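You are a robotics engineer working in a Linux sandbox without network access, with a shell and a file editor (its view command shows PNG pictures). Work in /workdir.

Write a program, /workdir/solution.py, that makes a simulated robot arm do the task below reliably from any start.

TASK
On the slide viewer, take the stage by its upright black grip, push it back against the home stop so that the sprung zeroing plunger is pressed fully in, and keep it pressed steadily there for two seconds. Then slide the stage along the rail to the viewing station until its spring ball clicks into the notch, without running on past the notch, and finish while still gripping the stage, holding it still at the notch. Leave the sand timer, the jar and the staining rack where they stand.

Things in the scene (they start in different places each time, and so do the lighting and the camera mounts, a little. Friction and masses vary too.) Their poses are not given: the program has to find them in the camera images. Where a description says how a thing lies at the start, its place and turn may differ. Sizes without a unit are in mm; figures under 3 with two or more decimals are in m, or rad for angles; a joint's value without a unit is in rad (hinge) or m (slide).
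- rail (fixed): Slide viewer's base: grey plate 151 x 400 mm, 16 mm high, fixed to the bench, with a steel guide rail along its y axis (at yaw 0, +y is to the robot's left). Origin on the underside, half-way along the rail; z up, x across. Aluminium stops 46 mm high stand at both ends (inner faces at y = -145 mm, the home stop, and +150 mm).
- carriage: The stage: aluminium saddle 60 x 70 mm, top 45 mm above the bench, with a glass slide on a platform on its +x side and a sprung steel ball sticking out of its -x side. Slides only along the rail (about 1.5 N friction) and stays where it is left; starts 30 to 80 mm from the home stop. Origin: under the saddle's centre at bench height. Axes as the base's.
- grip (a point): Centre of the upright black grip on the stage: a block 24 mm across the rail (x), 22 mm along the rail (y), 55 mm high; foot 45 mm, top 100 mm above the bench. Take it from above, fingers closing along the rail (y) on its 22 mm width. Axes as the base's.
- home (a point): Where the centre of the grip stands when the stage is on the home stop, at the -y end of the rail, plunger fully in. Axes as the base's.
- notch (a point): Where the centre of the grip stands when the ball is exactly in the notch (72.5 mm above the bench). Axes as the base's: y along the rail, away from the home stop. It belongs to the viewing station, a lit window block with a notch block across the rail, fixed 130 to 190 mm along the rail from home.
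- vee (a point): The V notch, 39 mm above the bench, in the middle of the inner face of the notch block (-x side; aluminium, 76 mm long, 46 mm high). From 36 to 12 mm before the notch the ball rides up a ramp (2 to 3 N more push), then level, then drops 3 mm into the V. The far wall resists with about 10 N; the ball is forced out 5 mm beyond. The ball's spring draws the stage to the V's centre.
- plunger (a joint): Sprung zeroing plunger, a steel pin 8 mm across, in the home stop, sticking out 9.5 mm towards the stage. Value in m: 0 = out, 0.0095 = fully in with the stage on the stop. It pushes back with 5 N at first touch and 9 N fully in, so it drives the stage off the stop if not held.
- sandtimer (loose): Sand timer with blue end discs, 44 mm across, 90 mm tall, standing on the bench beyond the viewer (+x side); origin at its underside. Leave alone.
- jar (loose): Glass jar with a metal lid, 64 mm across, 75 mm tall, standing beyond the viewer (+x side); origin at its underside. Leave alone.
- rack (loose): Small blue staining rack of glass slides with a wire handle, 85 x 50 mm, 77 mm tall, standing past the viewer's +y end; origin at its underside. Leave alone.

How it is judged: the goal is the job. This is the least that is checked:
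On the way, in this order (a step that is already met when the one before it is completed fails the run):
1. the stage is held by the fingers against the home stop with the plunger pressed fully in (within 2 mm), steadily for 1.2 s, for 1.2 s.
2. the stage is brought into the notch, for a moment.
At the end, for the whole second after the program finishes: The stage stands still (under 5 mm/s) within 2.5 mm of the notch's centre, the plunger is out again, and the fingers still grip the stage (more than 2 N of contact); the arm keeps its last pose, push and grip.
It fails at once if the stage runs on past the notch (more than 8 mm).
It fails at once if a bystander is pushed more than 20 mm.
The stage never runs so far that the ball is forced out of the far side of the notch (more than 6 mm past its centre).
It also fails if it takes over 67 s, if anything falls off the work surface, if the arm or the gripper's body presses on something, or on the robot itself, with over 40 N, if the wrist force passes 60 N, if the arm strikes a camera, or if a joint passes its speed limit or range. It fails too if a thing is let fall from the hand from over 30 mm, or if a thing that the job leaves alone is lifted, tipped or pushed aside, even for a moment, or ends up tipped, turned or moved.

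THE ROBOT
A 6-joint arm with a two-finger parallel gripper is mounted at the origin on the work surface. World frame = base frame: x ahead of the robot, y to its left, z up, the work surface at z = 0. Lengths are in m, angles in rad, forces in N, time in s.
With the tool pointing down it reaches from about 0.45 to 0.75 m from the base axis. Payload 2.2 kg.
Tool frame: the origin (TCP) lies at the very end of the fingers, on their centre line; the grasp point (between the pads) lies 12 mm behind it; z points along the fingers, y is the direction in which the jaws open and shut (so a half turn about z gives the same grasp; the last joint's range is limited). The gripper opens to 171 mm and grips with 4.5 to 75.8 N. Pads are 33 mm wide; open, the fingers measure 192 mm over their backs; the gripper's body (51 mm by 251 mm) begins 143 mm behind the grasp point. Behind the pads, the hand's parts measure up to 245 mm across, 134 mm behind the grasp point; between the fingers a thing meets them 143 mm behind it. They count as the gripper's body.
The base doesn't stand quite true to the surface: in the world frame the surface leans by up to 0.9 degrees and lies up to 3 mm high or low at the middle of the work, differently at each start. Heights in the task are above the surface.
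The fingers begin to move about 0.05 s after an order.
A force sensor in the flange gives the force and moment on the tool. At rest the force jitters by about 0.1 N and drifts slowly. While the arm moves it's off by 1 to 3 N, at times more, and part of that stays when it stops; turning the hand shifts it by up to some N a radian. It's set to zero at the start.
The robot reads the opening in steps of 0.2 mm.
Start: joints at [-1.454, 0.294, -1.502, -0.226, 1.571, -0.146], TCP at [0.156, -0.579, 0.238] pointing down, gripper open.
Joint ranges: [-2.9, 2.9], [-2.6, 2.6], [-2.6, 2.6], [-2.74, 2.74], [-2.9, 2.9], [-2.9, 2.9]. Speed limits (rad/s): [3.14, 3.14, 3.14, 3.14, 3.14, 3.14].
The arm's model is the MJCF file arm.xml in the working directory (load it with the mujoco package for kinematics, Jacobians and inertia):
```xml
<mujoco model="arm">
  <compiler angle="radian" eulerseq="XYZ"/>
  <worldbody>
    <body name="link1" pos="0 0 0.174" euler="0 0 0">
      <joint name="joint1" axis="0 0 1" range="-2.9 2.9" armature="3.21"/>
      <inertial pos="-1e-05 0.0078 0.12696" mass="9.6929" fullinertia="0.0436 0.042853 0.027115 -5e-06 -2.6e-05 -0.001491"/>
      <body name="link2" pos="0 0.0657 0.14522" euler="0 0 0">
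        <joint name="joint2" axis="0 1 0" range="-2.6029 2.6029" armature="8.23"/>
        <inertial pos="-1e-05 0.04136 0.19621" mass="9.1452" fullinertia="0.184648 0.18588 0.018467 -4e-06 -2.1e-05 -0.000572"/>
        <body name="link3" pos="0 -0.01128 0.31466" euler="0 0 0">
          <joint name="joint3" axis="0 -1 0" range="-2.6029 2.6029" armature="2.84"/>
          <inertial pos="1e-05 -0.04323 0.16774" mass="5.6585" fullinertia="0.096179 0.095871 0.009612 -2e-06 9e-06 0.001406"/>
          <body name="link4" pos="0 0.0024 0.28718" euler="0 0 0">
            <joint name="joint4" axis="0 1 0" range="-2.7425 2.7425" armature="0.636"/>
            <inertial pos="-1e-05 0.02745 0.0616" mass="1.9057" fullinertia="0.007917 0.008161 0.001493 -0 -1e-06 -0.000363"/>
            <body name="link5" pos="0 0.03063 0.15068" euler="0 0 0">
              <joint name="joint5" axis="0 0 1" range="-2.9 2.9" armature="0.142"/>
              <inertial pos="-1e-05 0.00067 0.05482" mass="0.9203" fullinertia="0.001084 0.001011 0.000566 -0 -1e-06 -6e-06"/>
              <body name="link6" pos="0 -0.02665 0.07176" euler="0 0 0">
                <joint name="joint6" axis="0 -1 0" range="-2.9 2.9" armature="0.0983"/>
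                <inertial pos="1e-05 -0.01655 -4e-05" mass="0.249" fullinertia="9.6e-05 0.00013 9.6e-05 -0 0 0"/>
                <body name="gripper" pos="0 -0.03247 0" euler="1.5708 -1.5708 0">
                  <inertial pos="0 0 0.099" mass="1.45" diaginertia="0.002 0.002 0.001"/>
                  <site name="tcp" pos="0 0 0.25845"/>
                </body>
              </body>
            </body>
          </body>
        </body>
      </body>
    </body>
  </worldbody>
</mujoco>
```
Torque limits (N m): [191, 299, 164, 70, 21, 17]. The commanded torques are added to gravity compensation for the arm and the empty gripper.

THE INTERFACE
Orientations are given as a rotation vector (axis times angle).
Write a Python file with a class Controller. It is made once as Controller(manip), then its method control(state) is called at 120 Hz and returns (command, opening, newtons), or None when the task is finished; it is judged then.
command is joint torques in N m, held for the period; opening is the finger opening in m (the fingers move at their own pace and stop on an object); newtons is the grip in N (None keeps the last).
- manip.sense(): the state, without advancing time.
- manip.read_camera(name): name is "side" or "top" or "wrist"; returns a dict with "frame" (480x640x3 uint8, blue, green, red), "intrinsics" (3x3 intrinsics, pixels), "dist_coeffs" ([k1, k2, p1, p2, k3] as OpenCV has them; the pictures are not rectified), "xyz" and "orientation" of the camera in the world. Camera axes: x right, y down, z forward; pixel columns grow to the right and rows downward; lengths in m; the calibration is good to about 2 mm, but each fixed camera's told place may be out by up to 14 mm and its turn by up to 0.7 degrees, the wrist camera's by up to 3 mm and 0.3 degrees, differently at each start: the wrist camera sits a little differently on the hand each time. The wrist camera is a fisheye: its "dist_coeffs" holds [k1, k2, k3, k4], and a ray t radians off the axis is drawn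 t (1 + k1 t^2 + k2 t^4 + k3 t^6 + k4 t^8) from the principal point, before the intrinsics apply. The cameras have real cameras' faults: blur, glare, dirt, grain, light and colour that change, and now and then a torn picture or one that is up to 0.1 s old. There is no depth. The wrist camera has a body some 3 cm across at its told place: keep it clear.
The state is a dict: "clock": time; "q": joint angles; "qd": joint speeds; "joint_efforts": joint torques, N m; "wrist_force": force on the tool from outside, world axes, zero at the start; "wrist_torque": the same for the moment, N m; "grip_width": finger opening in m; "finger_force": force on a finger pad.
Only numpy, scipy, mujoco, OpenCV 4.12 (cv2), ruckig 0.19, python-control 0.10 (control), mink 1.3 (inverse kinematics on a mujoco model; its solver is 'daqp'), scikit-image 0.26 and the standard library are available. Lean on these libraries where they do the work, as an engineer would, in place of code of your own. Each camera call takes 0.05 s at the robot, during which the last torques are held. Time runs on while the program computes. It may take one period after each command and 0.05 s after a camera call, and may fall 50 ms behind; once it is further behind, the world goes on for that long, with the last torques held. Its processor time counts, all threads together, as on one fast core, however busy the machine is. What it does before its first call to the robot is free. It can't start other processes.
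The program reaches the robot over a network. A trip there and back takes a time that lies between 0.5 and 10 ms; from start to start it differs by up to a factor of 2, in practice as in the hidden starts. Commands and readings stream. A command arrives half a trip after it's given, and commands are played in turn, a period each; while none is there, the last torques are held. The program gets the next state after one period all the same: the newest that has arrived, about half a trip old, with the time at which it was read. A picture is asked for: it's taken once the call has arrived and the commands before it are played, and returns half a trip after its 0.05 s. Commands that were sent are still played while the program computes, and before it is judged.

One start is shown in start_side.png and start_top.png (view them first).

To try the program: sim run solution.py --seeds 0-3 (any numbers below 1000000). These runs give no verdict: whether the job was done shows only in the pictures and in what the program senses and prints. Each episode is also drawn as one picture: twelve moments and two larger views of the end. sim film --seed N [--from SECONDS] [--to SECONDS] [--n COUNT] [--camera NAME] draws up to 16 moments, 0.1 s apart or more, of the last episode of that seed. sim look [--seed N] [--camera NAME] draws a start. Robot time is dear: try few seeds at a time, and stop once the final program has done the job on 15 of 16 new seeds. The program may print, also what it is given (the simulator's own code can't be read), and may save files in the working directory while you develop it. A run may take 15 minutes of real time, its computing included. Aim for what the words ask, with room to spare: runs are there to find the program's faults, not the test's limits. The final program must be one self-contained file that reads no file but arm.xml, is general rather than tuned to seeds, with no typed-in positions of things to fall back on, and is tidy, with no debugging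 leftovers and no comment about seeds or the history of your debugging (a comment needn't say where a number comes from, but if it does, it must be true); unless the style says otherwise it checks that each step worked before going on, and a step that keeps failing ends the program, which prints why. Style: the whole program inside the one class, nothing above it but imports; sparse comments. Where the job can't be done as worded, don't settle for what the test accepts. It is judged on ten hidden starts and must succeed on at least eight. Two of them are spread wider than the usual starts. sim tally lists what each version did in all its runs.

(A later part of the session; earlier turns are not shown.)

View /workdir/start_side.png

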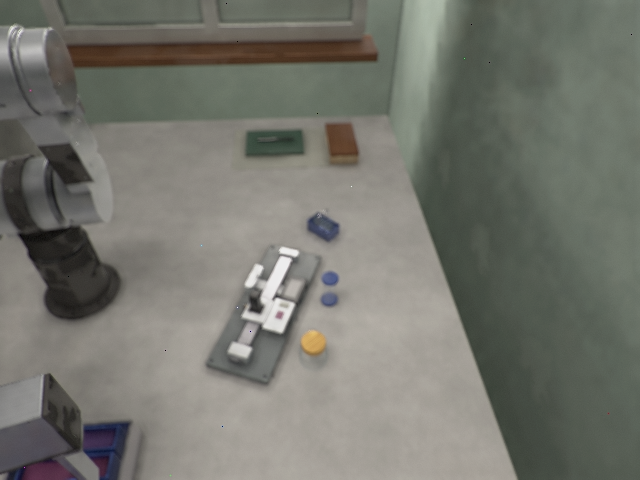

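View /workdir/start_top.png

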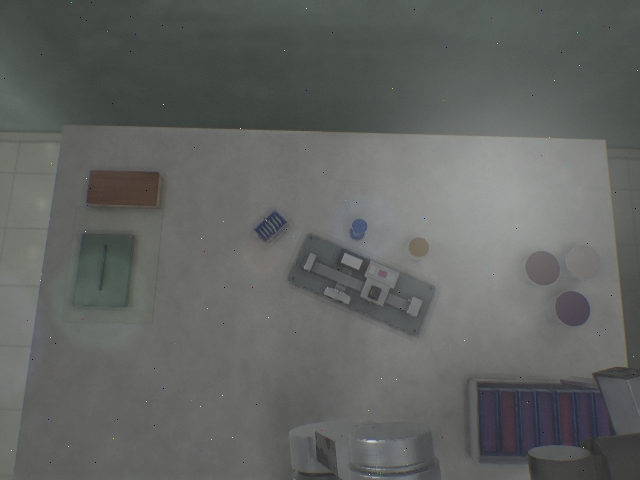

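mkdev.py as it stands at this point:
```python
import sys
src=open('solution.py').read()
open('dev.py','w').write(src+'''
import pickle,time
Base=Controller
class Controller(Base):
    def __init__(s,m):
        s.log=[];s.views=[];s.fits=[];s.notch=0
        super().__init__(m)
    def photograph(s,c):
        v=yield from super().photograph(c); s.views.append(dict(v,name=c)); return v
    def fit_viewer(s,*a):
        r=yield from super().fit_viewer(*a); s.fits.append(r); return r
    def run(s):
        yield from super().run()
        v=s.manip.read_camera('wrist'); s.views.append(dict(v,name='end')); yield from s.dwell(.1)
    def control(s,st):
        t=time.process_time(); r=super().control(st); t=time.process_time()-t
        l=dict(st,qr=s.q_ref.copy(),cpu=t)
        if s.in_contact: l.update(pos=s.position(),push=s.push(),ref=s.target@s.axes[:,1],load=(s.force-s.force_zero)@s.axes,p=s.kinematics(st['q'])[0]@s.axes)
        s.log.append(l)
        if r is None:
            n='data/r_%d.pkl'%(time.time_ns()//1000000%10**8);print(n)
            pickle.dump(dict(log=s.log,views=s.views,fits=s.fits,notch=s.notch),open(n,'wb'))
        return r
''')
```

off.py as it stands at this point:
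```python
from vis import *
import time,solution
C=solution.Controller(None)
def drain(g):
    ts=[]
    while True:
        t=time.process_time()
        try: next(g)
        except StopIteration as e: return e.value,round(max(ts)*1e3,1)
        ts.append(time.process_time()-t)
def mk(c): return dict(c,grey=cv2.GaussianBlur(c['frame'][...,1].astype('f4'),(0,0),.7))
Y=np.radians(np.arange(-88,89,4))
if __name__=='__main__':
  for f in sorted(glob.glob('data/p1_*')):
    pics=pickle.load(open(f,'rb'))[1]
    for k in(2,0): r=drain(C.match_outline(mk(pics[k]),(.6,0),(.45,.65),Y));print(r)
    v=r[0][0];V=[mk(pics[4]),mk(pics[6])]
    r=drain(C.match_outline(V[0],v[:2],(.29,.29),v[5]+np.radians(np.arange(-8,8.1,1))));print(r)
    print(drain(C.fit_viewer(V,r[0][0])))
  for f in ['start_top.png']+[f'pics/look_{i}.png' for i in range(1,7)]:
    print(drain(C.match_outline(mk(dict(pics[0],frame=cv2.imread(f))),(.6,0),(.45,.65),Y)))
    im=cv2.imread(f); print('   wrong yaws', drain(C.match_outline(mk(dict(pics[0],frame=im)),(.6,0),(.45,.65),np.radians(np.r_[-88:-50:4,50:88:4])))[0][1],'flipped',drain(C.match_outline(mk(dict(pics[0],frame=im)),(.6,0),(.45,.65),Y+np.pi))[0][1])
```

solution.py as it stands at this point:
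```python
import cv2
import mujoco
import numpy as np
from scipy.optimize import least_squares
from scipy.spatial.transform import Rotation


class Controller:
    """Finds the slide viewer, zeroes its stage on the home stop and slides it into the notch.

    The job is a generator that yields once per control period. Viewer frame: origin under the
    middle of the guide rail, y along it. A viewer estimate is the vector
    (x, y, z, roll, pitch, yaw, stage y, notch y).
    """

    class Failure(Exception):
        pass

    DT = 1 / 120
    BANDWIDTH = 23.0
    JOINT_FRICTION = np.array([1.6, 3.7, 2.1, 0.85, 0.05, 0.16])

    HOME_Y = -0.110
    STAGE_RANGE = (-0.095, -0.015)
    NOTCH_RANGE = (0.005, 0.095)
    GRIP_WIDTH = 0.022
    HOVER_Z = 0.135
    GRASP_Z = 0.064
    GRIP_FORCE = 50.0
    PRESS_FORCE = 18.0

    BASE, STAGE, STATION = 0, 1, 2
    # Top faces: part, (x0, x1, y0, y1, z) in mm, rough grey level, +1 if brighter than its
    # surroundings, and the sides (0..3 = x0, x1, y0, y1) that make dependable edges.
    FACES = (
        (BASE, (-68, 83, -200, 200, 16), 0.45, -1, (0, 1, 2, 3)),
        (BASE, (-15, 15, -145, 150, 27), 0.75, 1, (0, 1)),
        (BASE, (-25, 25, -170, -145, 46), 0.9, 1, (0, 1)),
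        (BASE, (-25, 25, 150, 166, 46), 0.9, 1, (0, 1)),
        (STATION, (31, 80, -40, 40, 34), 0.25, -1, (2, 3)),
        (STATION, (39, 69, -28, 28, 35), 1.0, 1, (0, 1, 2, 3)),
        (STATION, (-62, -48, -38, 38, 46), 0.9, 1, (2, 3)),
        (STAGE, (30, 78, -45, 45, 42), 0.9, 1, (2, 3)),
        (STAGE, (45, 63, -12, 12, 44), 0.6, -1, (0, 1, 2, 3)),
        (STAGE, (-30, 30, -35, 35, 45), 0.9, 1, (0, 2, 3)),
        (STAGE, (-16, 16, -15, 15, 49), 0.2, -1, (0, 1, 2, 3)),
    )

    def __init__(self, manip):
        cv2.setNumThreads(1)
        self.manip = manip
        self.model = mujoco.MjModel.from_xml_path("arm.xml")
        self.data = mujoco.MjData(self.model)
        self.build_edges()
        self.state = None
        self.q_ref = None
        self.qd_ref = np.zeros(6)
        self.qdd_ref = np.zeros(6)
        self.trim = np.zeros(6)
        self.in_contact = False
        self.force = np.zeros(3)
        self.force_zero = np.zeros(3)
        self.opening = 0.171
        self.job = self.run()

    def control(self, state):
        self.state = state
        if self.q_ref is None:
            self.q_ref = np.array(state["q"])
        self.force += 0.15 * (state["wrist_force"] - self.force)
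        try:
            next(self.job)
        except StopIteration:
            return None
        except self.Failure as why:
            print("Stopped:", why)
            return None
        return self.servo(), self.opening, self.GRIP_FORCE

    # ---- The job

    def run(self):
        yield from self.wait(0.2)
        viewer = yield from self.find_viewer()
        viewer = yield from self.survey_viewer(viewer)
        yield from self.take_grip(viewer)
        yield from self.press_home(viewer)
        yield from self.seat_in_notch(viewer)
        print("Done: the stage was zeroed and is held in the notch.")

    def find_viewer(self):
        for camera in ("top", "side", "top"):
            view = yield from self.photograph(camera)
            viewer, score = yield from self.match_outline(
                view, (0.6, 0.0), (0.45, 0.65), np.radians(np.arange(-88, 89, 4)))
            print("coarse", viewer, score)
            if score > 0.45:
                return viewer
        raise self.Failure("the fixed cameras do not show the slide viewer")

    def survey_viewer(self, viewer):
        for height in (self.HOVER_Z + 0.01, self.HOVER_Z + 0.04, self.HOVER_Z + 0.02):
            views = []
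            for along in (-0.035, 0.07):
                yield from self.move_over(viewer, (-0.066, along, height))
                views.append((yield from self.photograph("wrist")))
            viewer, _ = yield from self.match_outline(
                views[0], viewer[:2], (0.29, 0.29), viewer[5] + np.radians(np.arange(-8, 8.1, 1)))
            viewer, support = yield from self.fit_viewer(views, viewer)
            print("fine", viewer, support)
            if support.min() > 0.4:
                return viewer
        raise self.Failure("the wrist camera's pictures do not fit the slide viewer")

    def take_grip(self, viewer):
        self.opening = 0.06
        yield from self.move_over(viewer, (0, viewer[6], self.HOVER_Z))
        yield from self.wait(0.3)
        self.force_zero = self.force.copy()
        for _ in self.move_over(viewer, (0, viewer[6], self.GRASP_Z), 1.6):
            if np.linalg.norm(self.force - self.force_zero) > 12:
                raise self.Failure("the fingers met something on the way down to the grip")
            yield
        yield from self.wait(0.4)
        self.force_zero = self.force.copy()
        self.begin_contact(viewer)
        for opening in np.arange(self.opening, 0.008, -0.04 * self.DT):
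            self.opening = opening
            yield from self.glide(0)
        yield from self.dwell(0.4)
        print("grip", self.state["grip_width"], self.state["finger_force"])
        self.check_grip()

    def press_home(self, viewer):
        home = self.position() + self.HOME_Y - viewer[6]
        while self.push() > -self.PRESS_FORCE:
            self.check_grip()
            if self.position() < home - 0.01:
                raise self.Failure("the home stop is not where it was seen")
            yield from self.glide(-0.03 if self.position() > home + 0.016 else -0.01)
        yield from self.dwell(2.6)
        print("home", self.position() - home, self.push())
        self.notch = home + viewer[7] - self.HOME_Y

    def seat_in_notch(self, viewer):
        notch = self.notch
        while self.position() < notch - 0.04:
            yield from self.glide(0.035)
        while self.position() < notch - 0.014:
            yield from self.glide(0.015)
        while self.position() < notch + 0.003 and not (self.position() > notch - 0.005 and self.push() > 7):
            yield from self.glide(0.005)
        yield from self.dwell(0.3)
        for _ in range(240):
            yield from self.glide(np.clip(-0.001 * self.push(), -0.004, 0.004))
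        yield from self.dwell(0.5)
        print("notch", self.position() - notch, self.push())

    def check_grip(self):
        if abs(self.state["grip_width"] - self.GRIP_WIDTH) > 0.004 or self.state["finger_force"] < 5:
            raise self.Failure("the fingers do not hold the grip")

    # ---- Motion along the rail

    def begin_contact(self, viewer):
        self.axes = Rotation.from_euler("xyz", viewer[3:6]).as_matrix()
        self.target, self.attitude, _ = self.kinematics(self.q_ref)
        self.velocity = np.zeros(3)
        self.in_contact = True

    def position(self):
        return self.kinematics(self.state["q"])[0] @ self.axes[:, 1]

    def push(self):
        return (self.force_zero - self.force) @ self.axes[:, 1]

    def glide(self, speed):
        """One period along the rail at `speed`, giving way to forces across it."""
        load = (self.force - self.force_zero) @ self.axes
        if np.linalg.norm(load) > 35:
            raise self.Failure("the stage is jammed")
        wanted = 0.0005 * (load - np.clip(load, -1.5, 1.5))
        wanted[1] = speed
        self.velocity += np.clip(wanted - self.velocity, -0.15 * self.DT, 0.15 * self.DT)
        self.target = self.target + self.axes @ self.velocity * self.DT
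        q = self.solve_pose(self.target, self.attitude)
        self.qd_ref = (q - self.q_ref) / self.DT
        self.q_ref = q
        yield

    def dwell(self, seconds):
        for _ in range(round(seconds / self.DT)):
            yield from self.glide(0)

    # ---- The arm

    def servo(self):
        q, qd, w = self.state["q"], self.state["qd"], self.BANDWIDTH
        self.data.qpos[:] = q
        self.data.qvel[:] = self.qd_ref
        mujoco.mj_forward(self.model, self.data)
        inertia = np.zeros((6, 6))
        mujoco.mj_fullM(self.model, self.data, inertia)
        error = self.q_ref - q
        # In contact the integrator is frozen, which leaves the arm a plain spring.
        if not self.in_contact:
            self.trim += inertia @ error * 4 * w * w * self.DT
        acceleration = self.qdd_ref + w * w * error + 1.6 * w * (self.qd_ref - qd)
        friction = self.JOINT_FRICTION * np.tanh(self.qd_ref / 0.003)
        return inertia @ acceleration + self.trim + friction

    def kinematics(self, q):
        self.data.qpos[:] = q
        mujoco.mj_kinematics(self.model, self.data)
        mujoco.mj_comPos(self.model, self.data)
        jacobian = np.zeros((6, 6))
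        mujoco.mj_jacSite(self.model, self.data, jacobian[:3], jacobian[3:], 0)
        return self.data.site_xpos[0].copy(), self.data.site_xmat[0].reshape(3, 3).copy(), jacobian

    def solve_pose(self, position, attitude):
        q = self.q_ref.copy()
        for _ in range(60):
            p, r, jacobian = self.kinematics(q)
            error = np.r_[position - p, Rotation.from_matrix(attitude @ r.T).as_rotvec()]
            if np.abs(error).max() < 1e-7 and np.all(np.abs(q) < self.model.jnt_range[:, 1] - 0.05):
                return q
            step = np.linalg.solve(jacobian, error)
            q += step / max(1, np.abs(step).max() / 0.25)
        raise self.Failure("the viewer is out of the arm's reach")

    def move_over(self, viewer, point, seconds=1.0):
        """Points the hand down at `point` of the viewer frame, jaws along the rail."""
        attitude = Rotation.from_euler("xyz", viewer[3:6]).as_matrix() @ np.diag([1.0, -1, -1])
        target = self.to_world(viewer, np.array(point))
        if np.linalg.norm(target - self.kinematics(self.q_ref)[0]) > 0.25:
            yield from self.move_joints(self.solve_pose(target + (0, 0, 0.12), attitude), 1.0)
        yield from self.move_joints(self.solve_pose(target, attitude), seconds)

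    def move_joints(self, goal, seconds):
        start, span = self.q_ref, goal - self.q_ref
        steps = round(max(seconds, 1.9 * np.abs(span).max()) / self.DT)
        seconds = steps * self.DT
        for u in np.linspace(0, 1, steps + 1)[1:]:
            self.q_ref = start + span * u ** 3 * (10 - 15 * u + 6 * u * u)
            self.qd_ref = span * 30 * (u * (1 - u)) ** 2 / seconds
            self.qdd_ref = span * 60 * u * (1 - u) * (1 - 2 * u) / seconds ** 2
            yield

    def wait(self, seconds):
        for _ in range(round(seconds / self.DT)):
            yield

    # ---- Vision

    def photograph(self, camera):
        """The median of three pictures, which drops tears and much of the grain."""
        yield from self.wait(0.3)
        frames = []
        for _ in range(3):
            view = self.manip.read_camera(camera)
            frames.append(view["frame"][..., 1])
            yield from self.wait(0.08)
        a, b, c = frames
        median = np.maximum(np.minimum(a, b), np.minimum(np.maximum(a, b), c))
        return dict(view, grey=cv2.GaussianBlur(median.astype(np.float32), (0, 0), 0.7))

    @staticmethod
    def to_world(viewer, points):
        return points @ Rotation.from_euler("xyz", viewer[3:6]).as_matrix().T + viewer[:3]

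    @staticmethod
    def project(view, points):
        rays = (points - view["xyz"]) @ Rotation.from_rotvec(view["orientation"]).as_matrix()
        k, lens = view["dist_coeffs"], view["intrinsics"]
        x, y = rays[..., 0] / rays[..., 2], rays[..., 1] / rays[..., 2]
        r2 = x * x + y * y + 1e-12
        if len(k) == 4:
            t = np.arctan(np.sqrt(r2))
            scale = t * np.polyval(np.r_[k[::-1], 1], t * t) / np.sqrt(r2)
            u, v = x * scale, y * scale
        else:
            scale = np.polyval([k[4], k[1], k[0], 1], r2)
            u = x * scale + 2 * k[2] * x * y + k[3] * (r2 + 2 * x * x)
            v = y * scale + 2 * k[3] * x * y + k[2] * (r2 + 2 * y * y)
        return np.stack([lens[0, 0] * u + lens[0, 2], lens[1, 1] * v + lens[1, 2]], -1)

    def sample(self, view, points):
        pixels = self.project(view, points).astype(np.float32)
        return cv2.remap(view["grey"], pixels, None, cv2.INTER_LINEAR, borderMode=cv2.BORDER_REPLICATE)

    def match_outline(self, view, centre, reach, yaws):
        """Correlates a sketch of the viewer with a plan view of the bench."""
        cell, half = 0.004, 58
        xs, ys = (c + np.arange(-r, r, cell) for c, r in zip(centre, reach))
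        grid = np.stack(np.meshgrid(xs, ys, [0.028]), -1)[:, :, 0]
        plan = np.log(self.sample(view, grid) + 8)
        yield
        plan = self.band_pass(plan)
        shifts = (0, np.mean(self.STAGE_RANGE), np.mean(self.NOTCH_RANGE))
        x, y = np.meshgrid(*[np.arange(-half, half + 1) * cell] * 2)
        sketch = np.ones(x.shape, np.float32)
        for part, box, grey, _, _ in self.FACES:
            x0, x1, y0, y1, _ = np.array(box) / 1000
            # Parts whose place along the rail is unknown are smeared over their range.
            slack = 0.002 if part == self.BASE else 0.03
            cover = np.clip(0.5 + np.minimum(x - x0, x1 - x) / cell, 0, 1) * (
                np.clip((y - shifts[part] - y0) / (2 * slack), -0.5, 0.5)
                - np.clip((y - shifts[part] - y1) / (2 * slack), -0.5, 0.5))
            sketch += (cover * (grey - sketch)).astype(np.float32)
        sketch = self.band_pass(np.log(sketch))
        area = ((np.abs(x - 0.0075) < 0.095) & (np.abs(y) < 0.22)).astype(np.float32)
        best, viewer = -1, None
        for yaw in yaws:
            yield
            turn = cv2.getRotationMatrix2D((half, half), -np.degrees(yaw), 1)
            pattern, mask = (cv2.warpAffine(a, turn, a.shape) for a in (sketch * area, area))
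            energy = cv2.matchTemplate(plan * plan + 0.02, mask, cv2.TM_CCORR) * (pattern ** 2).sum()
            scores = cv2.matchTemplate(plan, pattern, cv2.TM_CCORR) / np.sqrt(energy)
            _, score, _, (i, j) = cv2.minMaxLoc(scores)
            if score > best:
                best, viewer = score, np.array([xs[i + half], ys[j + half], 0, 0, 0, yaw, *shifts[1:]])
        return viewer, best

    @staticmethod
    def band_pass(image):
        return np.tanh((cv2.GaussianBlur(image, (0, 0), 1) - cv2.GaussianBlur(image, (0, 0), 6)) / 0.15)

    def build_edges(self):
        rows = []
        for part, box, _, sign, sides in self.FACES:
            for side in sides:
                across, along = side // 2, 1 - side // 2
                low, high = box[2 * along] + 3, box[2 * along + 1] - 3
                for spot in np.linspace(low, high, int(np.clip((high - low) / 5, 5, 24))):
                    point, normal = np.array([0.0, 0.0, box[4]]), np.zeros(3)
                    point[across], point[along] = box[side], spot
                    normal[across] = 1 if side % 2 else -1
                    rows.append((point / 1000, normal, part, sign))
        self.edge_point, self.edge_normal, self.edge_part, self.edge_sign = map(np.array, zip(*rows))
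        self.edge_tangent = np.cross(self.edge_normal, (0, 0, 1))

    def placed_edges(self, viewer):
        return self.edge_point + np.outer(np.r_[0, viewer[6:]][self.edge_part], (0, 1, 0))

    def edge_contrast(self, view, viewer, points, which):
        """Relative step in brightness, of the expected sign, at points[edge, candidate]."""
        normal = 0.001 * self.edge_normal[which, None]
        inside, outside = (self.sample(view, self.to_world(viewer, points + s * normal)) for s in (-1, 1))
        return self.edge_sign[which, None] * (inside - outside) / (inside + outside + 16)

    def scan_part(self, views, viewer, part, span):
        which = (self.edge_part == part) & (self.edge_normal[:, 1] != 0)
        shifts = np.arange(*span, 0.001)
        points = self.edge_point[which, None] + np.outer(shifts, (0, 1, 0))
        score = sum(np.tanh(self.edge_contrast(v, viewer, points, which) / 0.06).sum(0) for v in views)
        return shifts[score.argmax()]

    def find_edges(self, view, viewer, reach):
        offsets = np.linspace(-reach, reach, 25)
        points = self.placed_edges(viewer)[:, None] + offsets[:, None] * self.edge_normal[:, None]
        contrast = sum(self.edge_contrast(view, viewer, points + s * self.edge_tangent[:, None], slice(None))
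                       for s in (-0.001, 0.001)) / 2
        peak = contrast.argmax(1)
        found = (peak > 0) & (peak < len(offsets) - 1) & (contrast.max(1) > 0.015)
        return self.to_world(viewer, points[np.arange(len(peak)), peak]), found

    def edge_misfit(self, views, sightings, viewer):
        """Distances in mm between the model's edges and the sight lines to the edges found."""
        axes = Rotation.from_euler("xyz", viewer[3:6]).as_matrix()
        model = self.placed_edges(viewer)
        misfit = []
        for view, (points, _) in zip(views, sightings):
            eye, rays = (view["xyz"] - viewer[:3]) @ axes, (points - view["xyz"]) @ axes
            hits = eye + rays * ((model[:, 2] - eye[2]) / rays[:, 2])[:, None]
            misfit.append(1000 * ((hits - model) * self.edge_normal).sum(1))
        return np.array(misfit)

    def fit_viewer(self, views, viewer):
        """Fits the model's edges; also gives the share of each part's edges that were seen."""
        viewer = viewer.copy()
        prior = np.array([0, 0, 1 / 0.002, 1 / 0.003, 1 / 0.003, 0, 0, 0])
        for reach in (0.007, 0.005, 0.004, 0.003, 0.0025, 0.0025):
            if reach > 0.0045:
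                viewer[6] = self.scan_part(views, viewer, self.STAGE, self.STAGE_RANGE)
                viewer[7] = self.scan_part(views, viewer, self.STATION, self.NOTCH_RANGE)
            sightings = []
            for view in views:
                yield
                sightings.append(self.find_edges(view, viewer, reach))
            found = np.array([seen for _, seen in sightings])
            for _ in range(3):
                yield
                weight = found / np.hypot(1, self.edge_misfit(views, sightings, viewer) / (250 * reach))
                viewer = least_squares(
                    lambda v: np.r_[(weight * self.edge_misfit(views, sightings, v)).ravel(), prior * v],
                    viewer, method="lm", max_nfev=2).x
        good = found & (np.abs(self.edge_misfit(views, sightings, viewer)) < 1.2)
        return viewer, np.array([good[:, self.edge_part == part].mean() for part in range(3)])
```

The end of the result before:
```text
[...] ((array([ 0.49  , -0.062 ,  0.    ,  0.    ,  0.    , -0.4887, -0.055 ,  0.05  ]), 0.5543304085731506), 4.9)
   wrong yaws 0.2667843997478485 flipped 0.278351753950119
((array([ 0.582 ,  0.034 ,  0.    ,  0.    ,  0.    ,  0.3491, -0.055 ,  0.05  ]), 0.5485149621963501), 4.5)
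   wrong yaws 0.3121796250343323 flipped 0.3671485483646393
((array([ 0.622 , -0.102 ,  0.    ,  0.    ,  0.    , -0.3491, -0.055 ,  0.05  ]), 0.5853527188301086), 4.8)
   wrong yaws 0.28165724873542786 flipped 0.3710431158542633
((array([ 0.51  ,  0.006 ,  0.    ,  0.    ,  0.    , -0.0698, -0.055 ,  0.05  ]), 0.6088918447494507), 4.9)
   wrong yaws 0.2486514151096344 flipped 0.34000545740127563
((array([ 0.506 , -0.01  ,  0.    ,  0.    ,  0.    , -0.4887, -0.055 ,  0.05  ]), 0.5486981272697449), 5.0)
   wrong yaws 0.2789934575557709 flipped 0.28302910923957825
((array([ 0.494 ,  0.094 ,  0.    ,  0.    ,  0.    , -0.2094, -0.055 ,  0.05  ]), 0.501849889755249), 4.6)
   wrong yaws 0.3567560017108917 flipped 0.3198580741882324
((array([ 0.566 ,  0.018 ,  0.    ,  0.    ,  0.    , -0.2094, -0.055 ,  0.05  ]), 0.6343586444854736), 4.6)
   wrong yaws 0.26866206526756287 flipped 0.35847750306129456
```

```bash
cd /workdir; sed -i 's/score > 0.45/score > 0.38/' solution.py; python mkdev.py; sim run dev.py --seeds 2-3
cat > pl.py <<'E'
import pickle,glob,sys,os,numpy as np,matplotlib.pyplot as plt
F=sorted(glob.glob('data/r_*'),key=os.path.getmtime)[-int(sys.argv[1]):]
fig,ax=plt.subplots(len(F),4,figsize=(22,4.2*len(F)),squeeze=False)
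for a,f in zip(ax,F):
    d=pickle.load(open(f,'rb'));L=[l for l in d['log'] if 'pos' in l]
    if not L: continue
    g=lambda k:np.array([l[k] for l in L]);t=g('clock');n=d['notch'];s=(g('pos')-n)*1e3
    a[0].plot(t,g('load'));a[0].plot(t,(g('ref')-g('pos'))*1e3,'k');a[0].set_title(f)
    a[1].plot(s,g('push'));k=s.argmin();m=(np.arange(len(s))>k)&(s>-45)
    a[2].plot(s[m],g('push')[m],'.-',ms=2);p=g('p');a[3].plot(t,(p-p[0])[:,[0,2]]*1e3);a[3].plot(t,g('finger_force')/10);a[3].plot(t[m],np.maximum(s[m],-10))
    for x in a:x.grid()
plt.tight_layout();plt.savefig('m.png',dpi=85)
E
python pl.py 2
```

View /workdir/m.png

```text
seed 2: ran (31.41 s, 0.09 s of it while the program computed)
  peaks (forces smoothed over 0.04 s; joint_speed as a share of its limit): {'wrist_N': 35.24, 'joint_speed': 0.31}
  printed:
    coarse [ 0.622      -0.102       0.          0.          0.         -0.34906585
     -0.055       0.05      ] 0.591284990310669
    fine [ 6.04507362e-01 -1.05611738e-01 -4.86302710e-03  6.63941738e-05
     -1.95333148e-03 -3.23192387e-01 -6.66179214e-02  6.36515519e-02] [0.52134146 0.72159091 0.59821429]
    grip 0.021812 49.971288442611694
    home -0.0002525808698226398 -18.399615052114704
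    notch -0.0001708185413524521 0.1934384932137318
    Done: the stage was zeroed and is held in the notch.
    data/r_15036653.pkl
seed 3: ran (31.91 s, 0.07 s of it while the program computed)
  peaks (forces smoothed over 0.04 s; joint_speed as a share of its limit): {'wrist_N': 23.76, 'joint_speed': 0.31}
  printed:
    coarse [ 0.482       0.01        0.          0.          0.          0.06981317
     -0.055       0.05      ] 0.6315726637840271
    fine [ 0.48113909  0.0187368  -0.00514371 -0.00152085 -0.00235316  0.06567296
     -0.04357053  0.04550216] [0.48780488 0.71590909 0.50892857]
    grip 0.021812 49.989407658576965
    home -0.0003384085722642899 -17.81704852577201
    notch 0.00013522057014258432 0.21741916905816935
    Done: the stage was zeroed and is held in the notch.
    data/r_15037272.pkl
seed 2 drawn, picture: /workdir/pics/film_7_2.png
seed 3 drawn, picture: /workdir/pics/film_7_3.png
2 run
```

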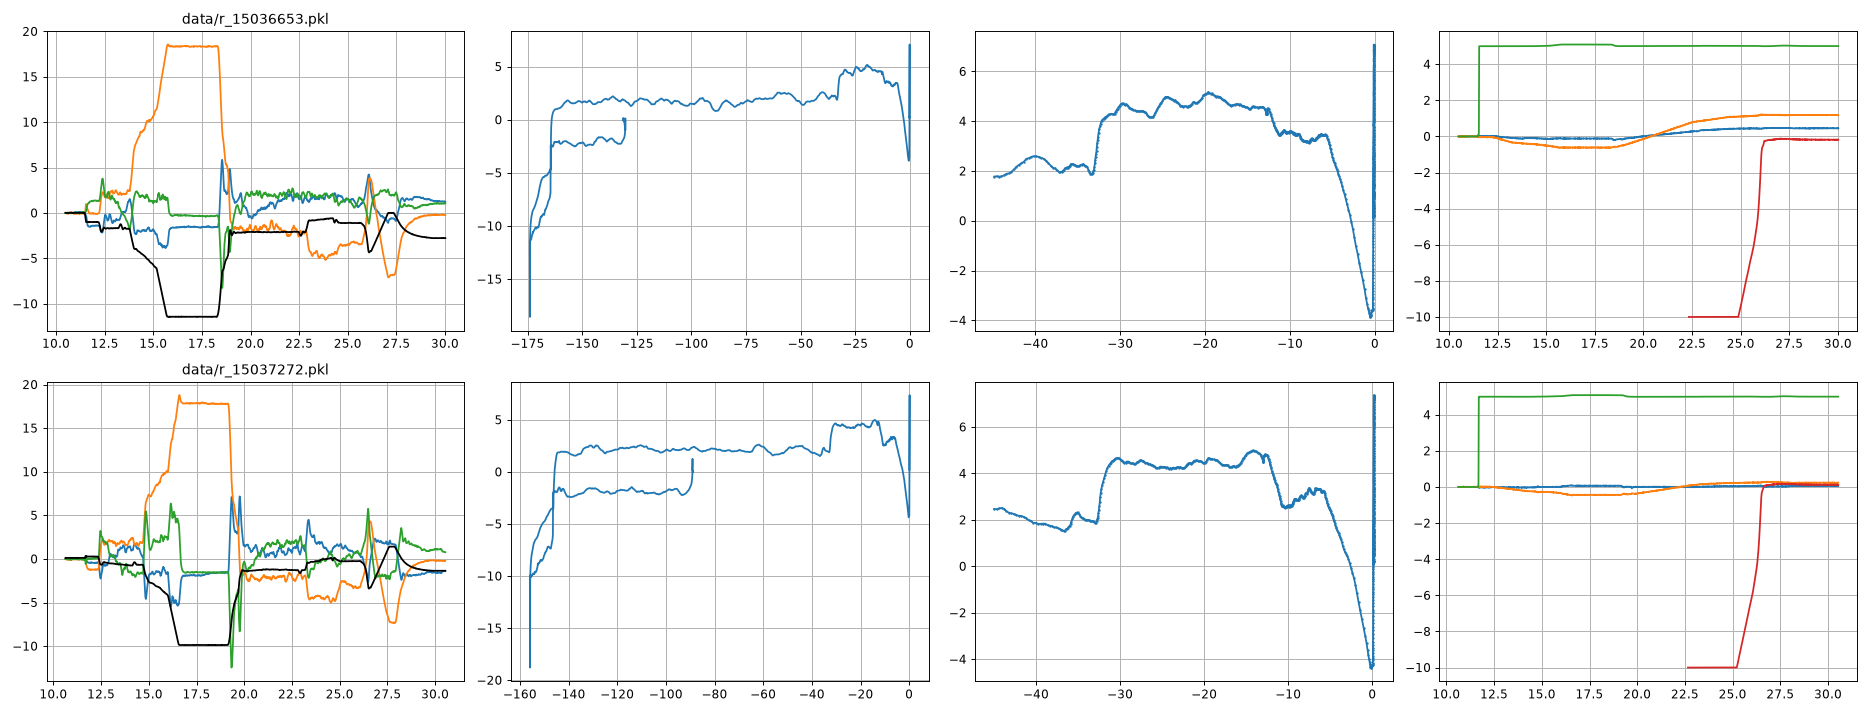

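```bash
cd /workdir; cat > ov.py <<'E'
from off import *
import sys,os
F=sorted(glob.glob('data/r_*'),key=os.path.getmtime)[-int(sys.argv[1]):]
ims=[]
for f in F:
    d=pickle.load(open(f,'rb'));L=d['log'];w=np.array([l['wrist_force'] for l in L]);k=np.linalg.norm(w,axis=1).argmax();print(f,L[k]['clock'],w[k],'cpu',np.sort([l['cpu'] for l in L])[-12:])
    row=[]
    for c in [c for c in d['views'] if c['name']=='wrist'][-2:]:
        v=d['fits'][-1][0];im=cv2.resize(np.clip(c['frame']*(255/np.percentile(c['frame'],99)),0,255).astype('u1'),None,fx=3,fy=3,interpolation=cv2.INTER_CUBIC)
        uv=(C.project(c,C.to_world(v,C.placed_edges(v)))+.5)*3
        for a in uv:cv2.circle(im,tuple(a.astype(int)),1,(0,0,255),-1)
        m=((uv.max(0)+uv.min(0))/2).astype(int);row.append(im[m[1]-230:m[1]+230,m[0]-480:m[0]+480])
    ims.append(np.hstack(row))
cv2.imwrite('m.png',np.vstack(ims))
E
python ov.py 2; python -c "
import pickle,numpy as np
np.set_printoptions(precision=2,suppress=True)
L=pickle.load(open('data/r_15036653.pkl','rb'))['log']
for l in L:
  if 11.45<l['clock']<11.7: print(round(l['clock'],3),l['wrist_force'],l['grip_width'],l['finger_force'])
"
```

View /workdir/m.png

View /workdir/pics/film_7_2.png

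```text
data/r_15036653.pkl 15.675 [ 2.5741 19.8532  1.5369] cpu [0.0032 0.0034 0.0038 0.0041 0.0041 0.0042 0.005  0.0059 0.0065 0.0066 0.0098 0.0126]
data/r_15037272.pkl 16.5583 [-8.7179 18.6794  3.7258] cpu [0.004  0.004  0.004  0.0042 0.0047 0.0057 0.0058 0.0058 0.0065 0.007  0.0107 0.0154]
11.458 [ 0.01  0.79 -0.15] 0.025092 0.0
11.467 [ 0.05  0.69 -0.26] 0.024764 0.0
11.475 [-0.1   0.47 -0.05] 0.024436 0.0
11.483 [-0.33  0.56  0.06] 0.024108 0.7004210539162159
11.492 [-0.15  1.38 -0.24] 0.02378 0.6308090128004551
11.5 [-0.06  1.79  0.07] 0.023452 0.6510312482714653
11.508 [0.18 2.29 0.33] 0.023124 0.661074835807085
11.517 [0.33 2.52 0.14] 0.022796 0.667574554681778
11.525 [0.05 2.61 0.02] 0.022468000000000002 0.6789178401231766
11.533 [0.38 3.56 0.37] 0.02214 2.0993540436029434
11.542 [-0.71  1.16  0.71] 0.021976 32.513941526412964
11.55 [-0.54  1.08  0.14] 0.021812 49.883108139038086
11.558 [-0.73  0.9   0.07] 0.021812 49.984944462776184
11.567 [-1.14  1.16  0.47] 0.021812 49.986414313316345
11.575 [-1.22  1.39  1.12] 0.021812 49.98045802116394
11.583 [-1.37  1.66  1.05] 0.021812 49.97535288333893
11.592 [-1.55  1.86  1.27] 0.021812 49.97114181518555
11.6 [-1.75  1.82  1.27] 0.021812 49.96789813041687
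11.608 [-1.78  1.91  1.29] 0.021812 49.966365694999695
11.617 [-1.56  1.74  1.13] 0.021812 49.96632635593414
11.625 [-1.3   1.64  1.06] 0.021812 49.96776580810547
11.633 [-1.6   1.47  0.92] 0.021812 49.969414472579956
11.642 [-1.49  1.53  0.86] 0.021812 49.97112572193146
11.65 [-1.5   1.01  1.01] 0.021812 49.97282266616821
11.658 [-1.46  1.12  0.99] 0.021812 49.97402608394623
11.667 [-1.4   1.03  0.9 ] 0.021812 49.974254965782166
11.675 [-1.63  0.98  1.01] 0.021812 49.97401714324951
11.683 [-1.47  1.01  0.87] 0.021812 49.973300099372864
11.692 [-1.49  1.04  1.15] 0.021812 49.97234523296356
```

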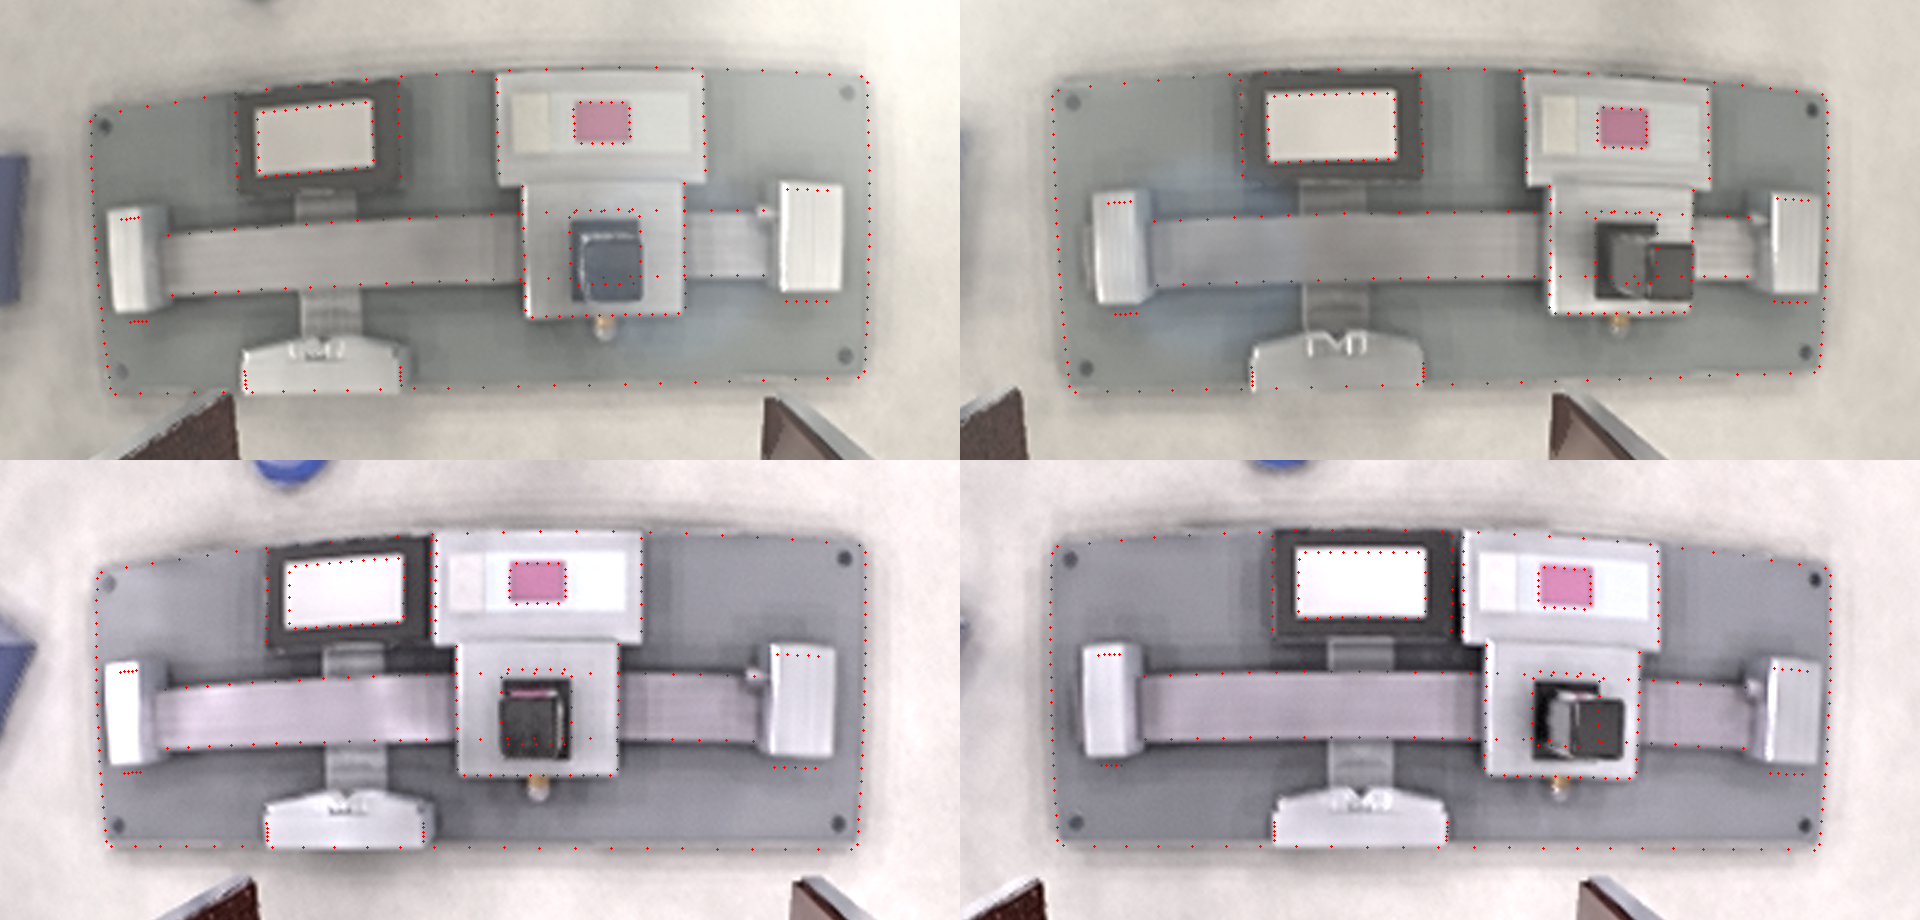

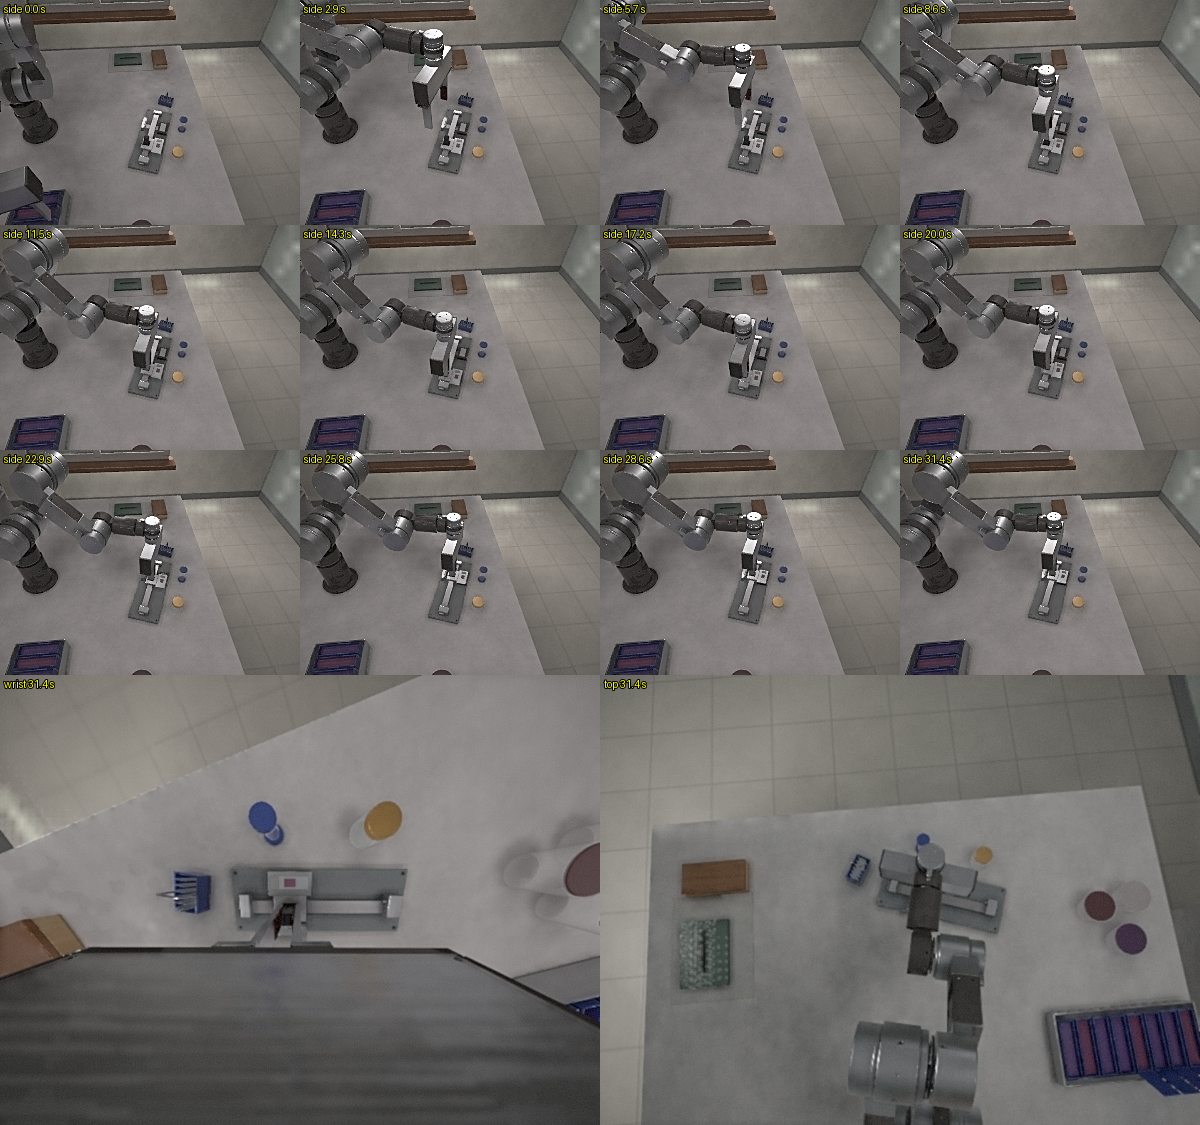

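```bash
cd /workdir; python -c "
import pickle,numpy as np,matplotlib.pyplot as plt
fig,ax=plt.subplots(4,2,figsize=(22,14))
for j,f in enumerate(['r_15036653','r_15037272']):
  L=pickle.load(open(f'data/{f}.pkl','rb'))['log'];g=lambda k:np.array([l[k] for l in L]);t=g('clock')
  print(t[-1],[(round(a,2),round(b,3)) for a,b in zip(t,np.diff(t)) if b>.012])
  ax[0,j].plot(t,g('wrist_force'));ax[1,j].plot(t,g('wrist_torque'));ax[2,j].plot(t,(g('qr')-g('q'))*1e3);ax[3,j].plot(t,g('qd'));ax[3,j].set_ylim(-.15,.15);ax[2,j].legend('123456')
plt.tight_layout();plt.savefig('m.png',dpi=85)
"; sim run solution.py --seeds 2
```

View /workdir/m.png

```text
30.0167 [(np.float64(0.5), np.float64(0.058)), (np.float64(0.63), np.float64(0.058)), (np.float64(0.77), np.float64(0.067)), (np.float64(4.68), np.float64(0.058)), (np.float64(4.81), np.float64(0.058)), (np.float64(4.94), np.float64(0.058)), (np.float64(6.38), np.float64(0.058)), (np.float64(6.51), np.float64(0.058)), (np.float64(6.64), np.float64(0.067)), (np.float64(29.87), np.float64(0.058))]
30.5333 [(np.float64(0.5), np.float64(0.058)), (np.float64(0.63), np.float64(0.058)), (np.float64(0.77), np.float64(0.067)), (np.float64(4.82), np.float64(0.058)), (np.float64(4.96), np.float64(0.058)), (np.float64(5.09), np.float64(0.058)), (np.float64(6.52), np.float64(0.058)), (np.float64(6.66), np.float64(0.058)), (np.float64(6.79), np.float64(0.067)), (np.float64(30.38), np.float64(0.058))]
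seed 2: ran (31.17 s)
  peaks (forces smoothed over 0.04 s; joint_speed as a share of its limit): {'wrist_N': 35.19, 'joint_speed': 0.31}
  printed:
    coarse [ 0.622      -0.102       0.          0.          0.         -0.34906585
     -0.055       0.05      ] 0.591284990310669
    fine [ 6.04507362e-01 -1.05611738e-01 -4.86302710e-03  6.63941738e-05
     -1.95333148e-03 -3.23192387e-01 -6.66179214e-02  6.36515519e-02] [0.52134146 0.72159091 0.59821429]
    grip 0.021812 49.971288442611694
    home -0.0002525808698226398 -18.399615052114704
    notch -0.0001708185413524521 0.1934384932137318
    Done: the stage was zeroed and is held in the notch.
seed 2 drawn, picture: /workdir/pics/film_8_2.png
1 run
```

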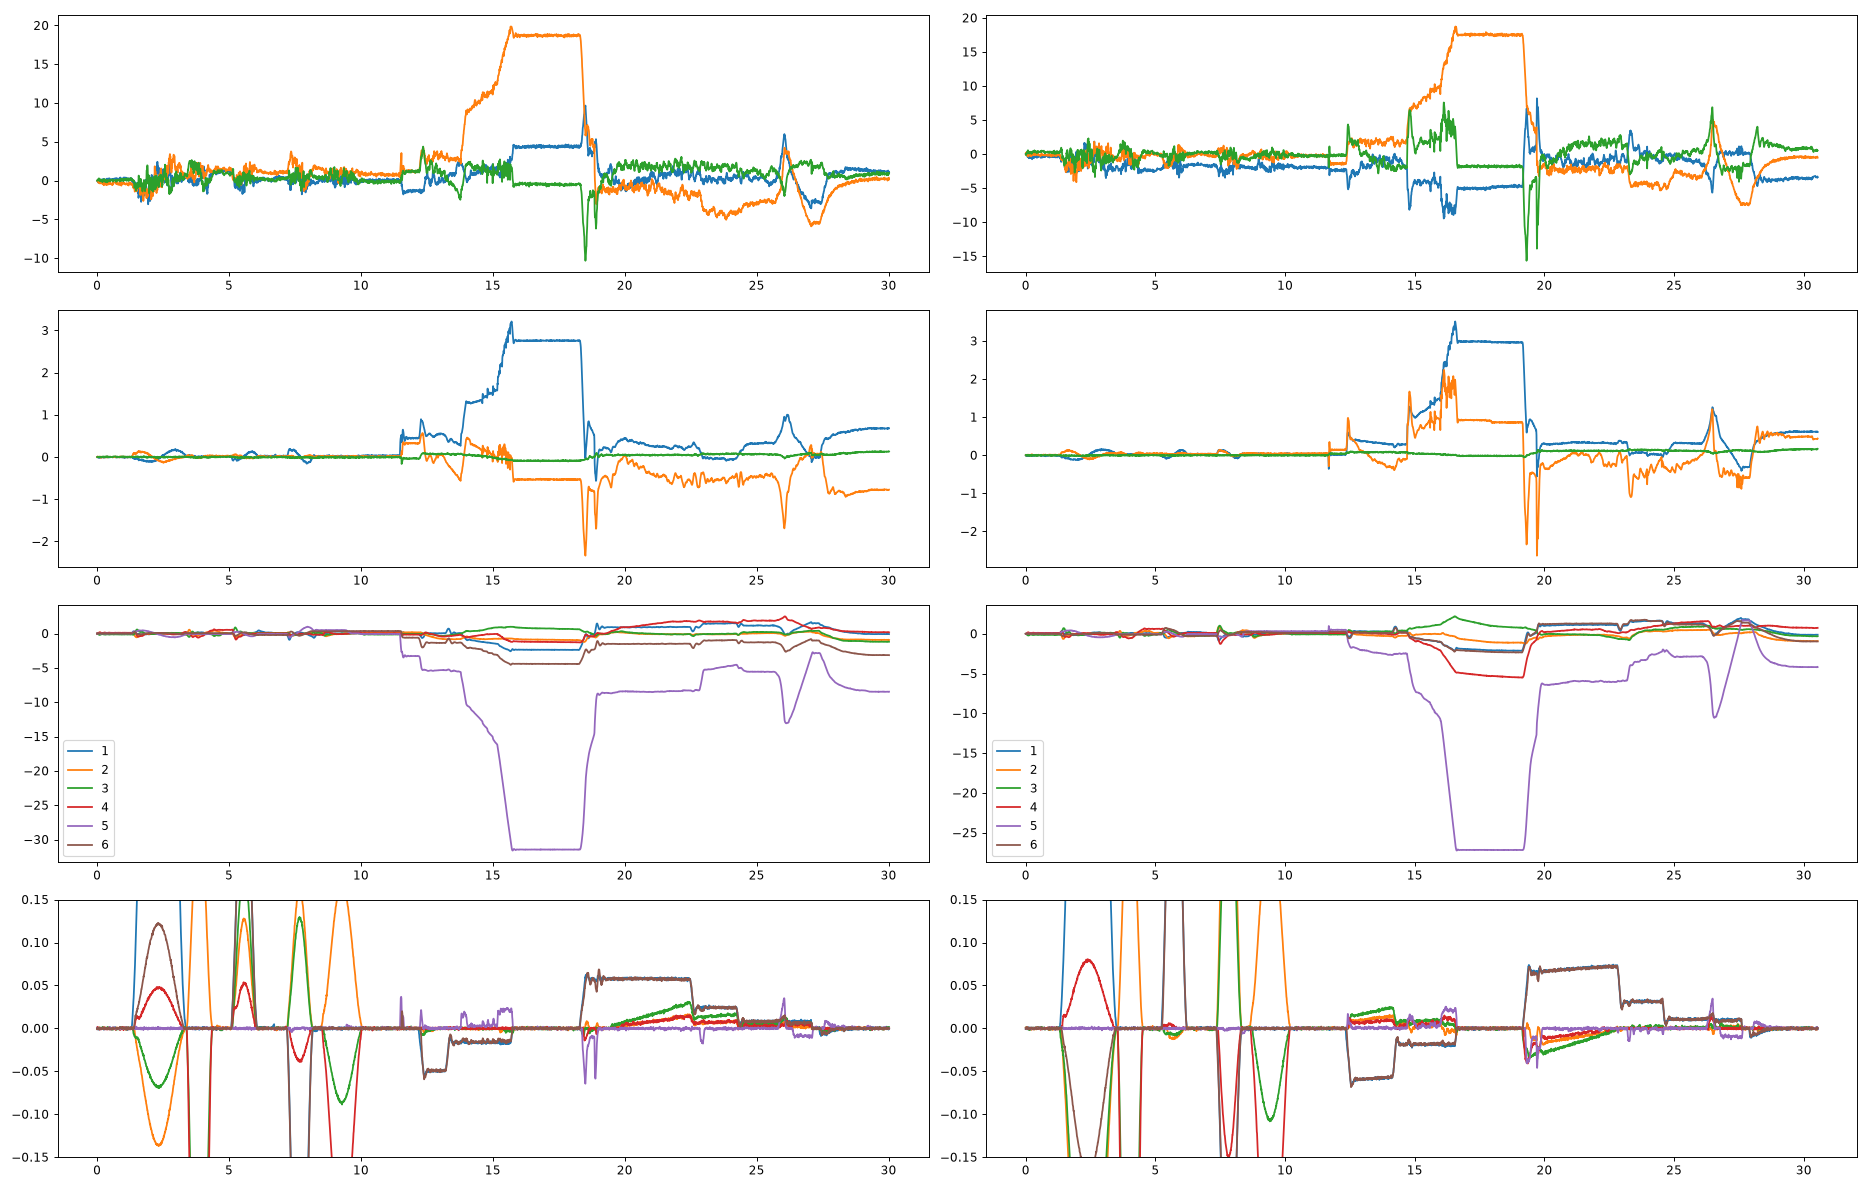

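```bash
cd /workdir; sim film --seed 2 --from 29.6 --to 31.2 --n 6 --camera wrist; python -c "
import pickle,numpy as np,glob
np.set_printoptions(precision=4,suppress=True)
for f in glob.glob('data/r_*'):
  L=pickle.load(open(f,'rb'))['log'];print(L[0]['q'],L[0]['joint_efforts']);print(L[-1])
"
```

```text
picture: /workdir/pics/part_0_2.png
[-1.4541  0.3024 -1.5129 -0.2198  1.5709 -0.1463] [ -0.6777 -44.1575  28.6073  -6.7357  -0.0298  -0.0013]
{'clock': 30.5333, 'q': array([-0.051 ,  0.3135, -2.2625, -1.0078,  1.5737, -0.1159]), 'qd': array([-0.001 ,  0.0005,  0.0004, -0.0002,  0.0002,  0.    ]), 'joint_efforts': array([ -2.1096, -37.3989,  17.241 ,  -6.4189,  -0.3942,   0.0128]), 'wrist_force': array([-3.3853, -0.5163,  0.5326]), 'wrist_torque': array([0.6072, 0.438 , 0.167 ]), 'finger_force': 50.01024305820465, 'grip_width': 0.021812, 'qr': array([-0.0512,  0.3126, -2.2628, -1.0071,  1.5696, -0.1168]), 'cpu': 0.0, 'pos': np.float64(0.03247253034554636), 'push': np.float64(0.21196623941968398), 'ref': np.float64(0.031117673550586703), 'load': array([-1.3923, -0.212 ,  0.769 ]), 'p': array([0.4814, 0.0325, 0.058 ])}
[-1.4542  0.3023 -1.5129 -0.2198  1.5708 -0.1463] [ -0.2913 -43.8496  28.669   -6.7649  -0.0099  -0.0068]
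{'clock': 30.0167, 'q': array([-0.2154,  0.6347, -1.6832, -0.7495,  1.5791,  0.1108]), 'qd': array([ 0.0002,  0.0005,  0.0016, -0.0002,  0.0006,  0.0001]), 'joint_efforts': array([ -2.2761, -54.8094,  20.1875,  -6.5365,  -0.6328,  -0.0056]), 'wrist_force': array([0.9065, 0.1622, 0.9638]), 'wrist_torque': array([ 0.682 , -0.7724,  0.133 ]), 'finger_force': 50.04093289375305, 'grip_width': 0.021812, 'qr': array([-0.2155,  0.6337, -1.6844, -0.7493,  1.5706,  0.1077]), 'cpu': 0.0, 'pos': np.float64(0.15630150399548842), 'push': np.float64(0.2347506230360417), 'ref': np.float64(0.15353339611718486), 'load': array([ 1.2237, -0.2348,  1.0774]), 'p': array([0.6073, 0.1563, 0.0592])}
```

View /workdir/pics/part_0_2.png

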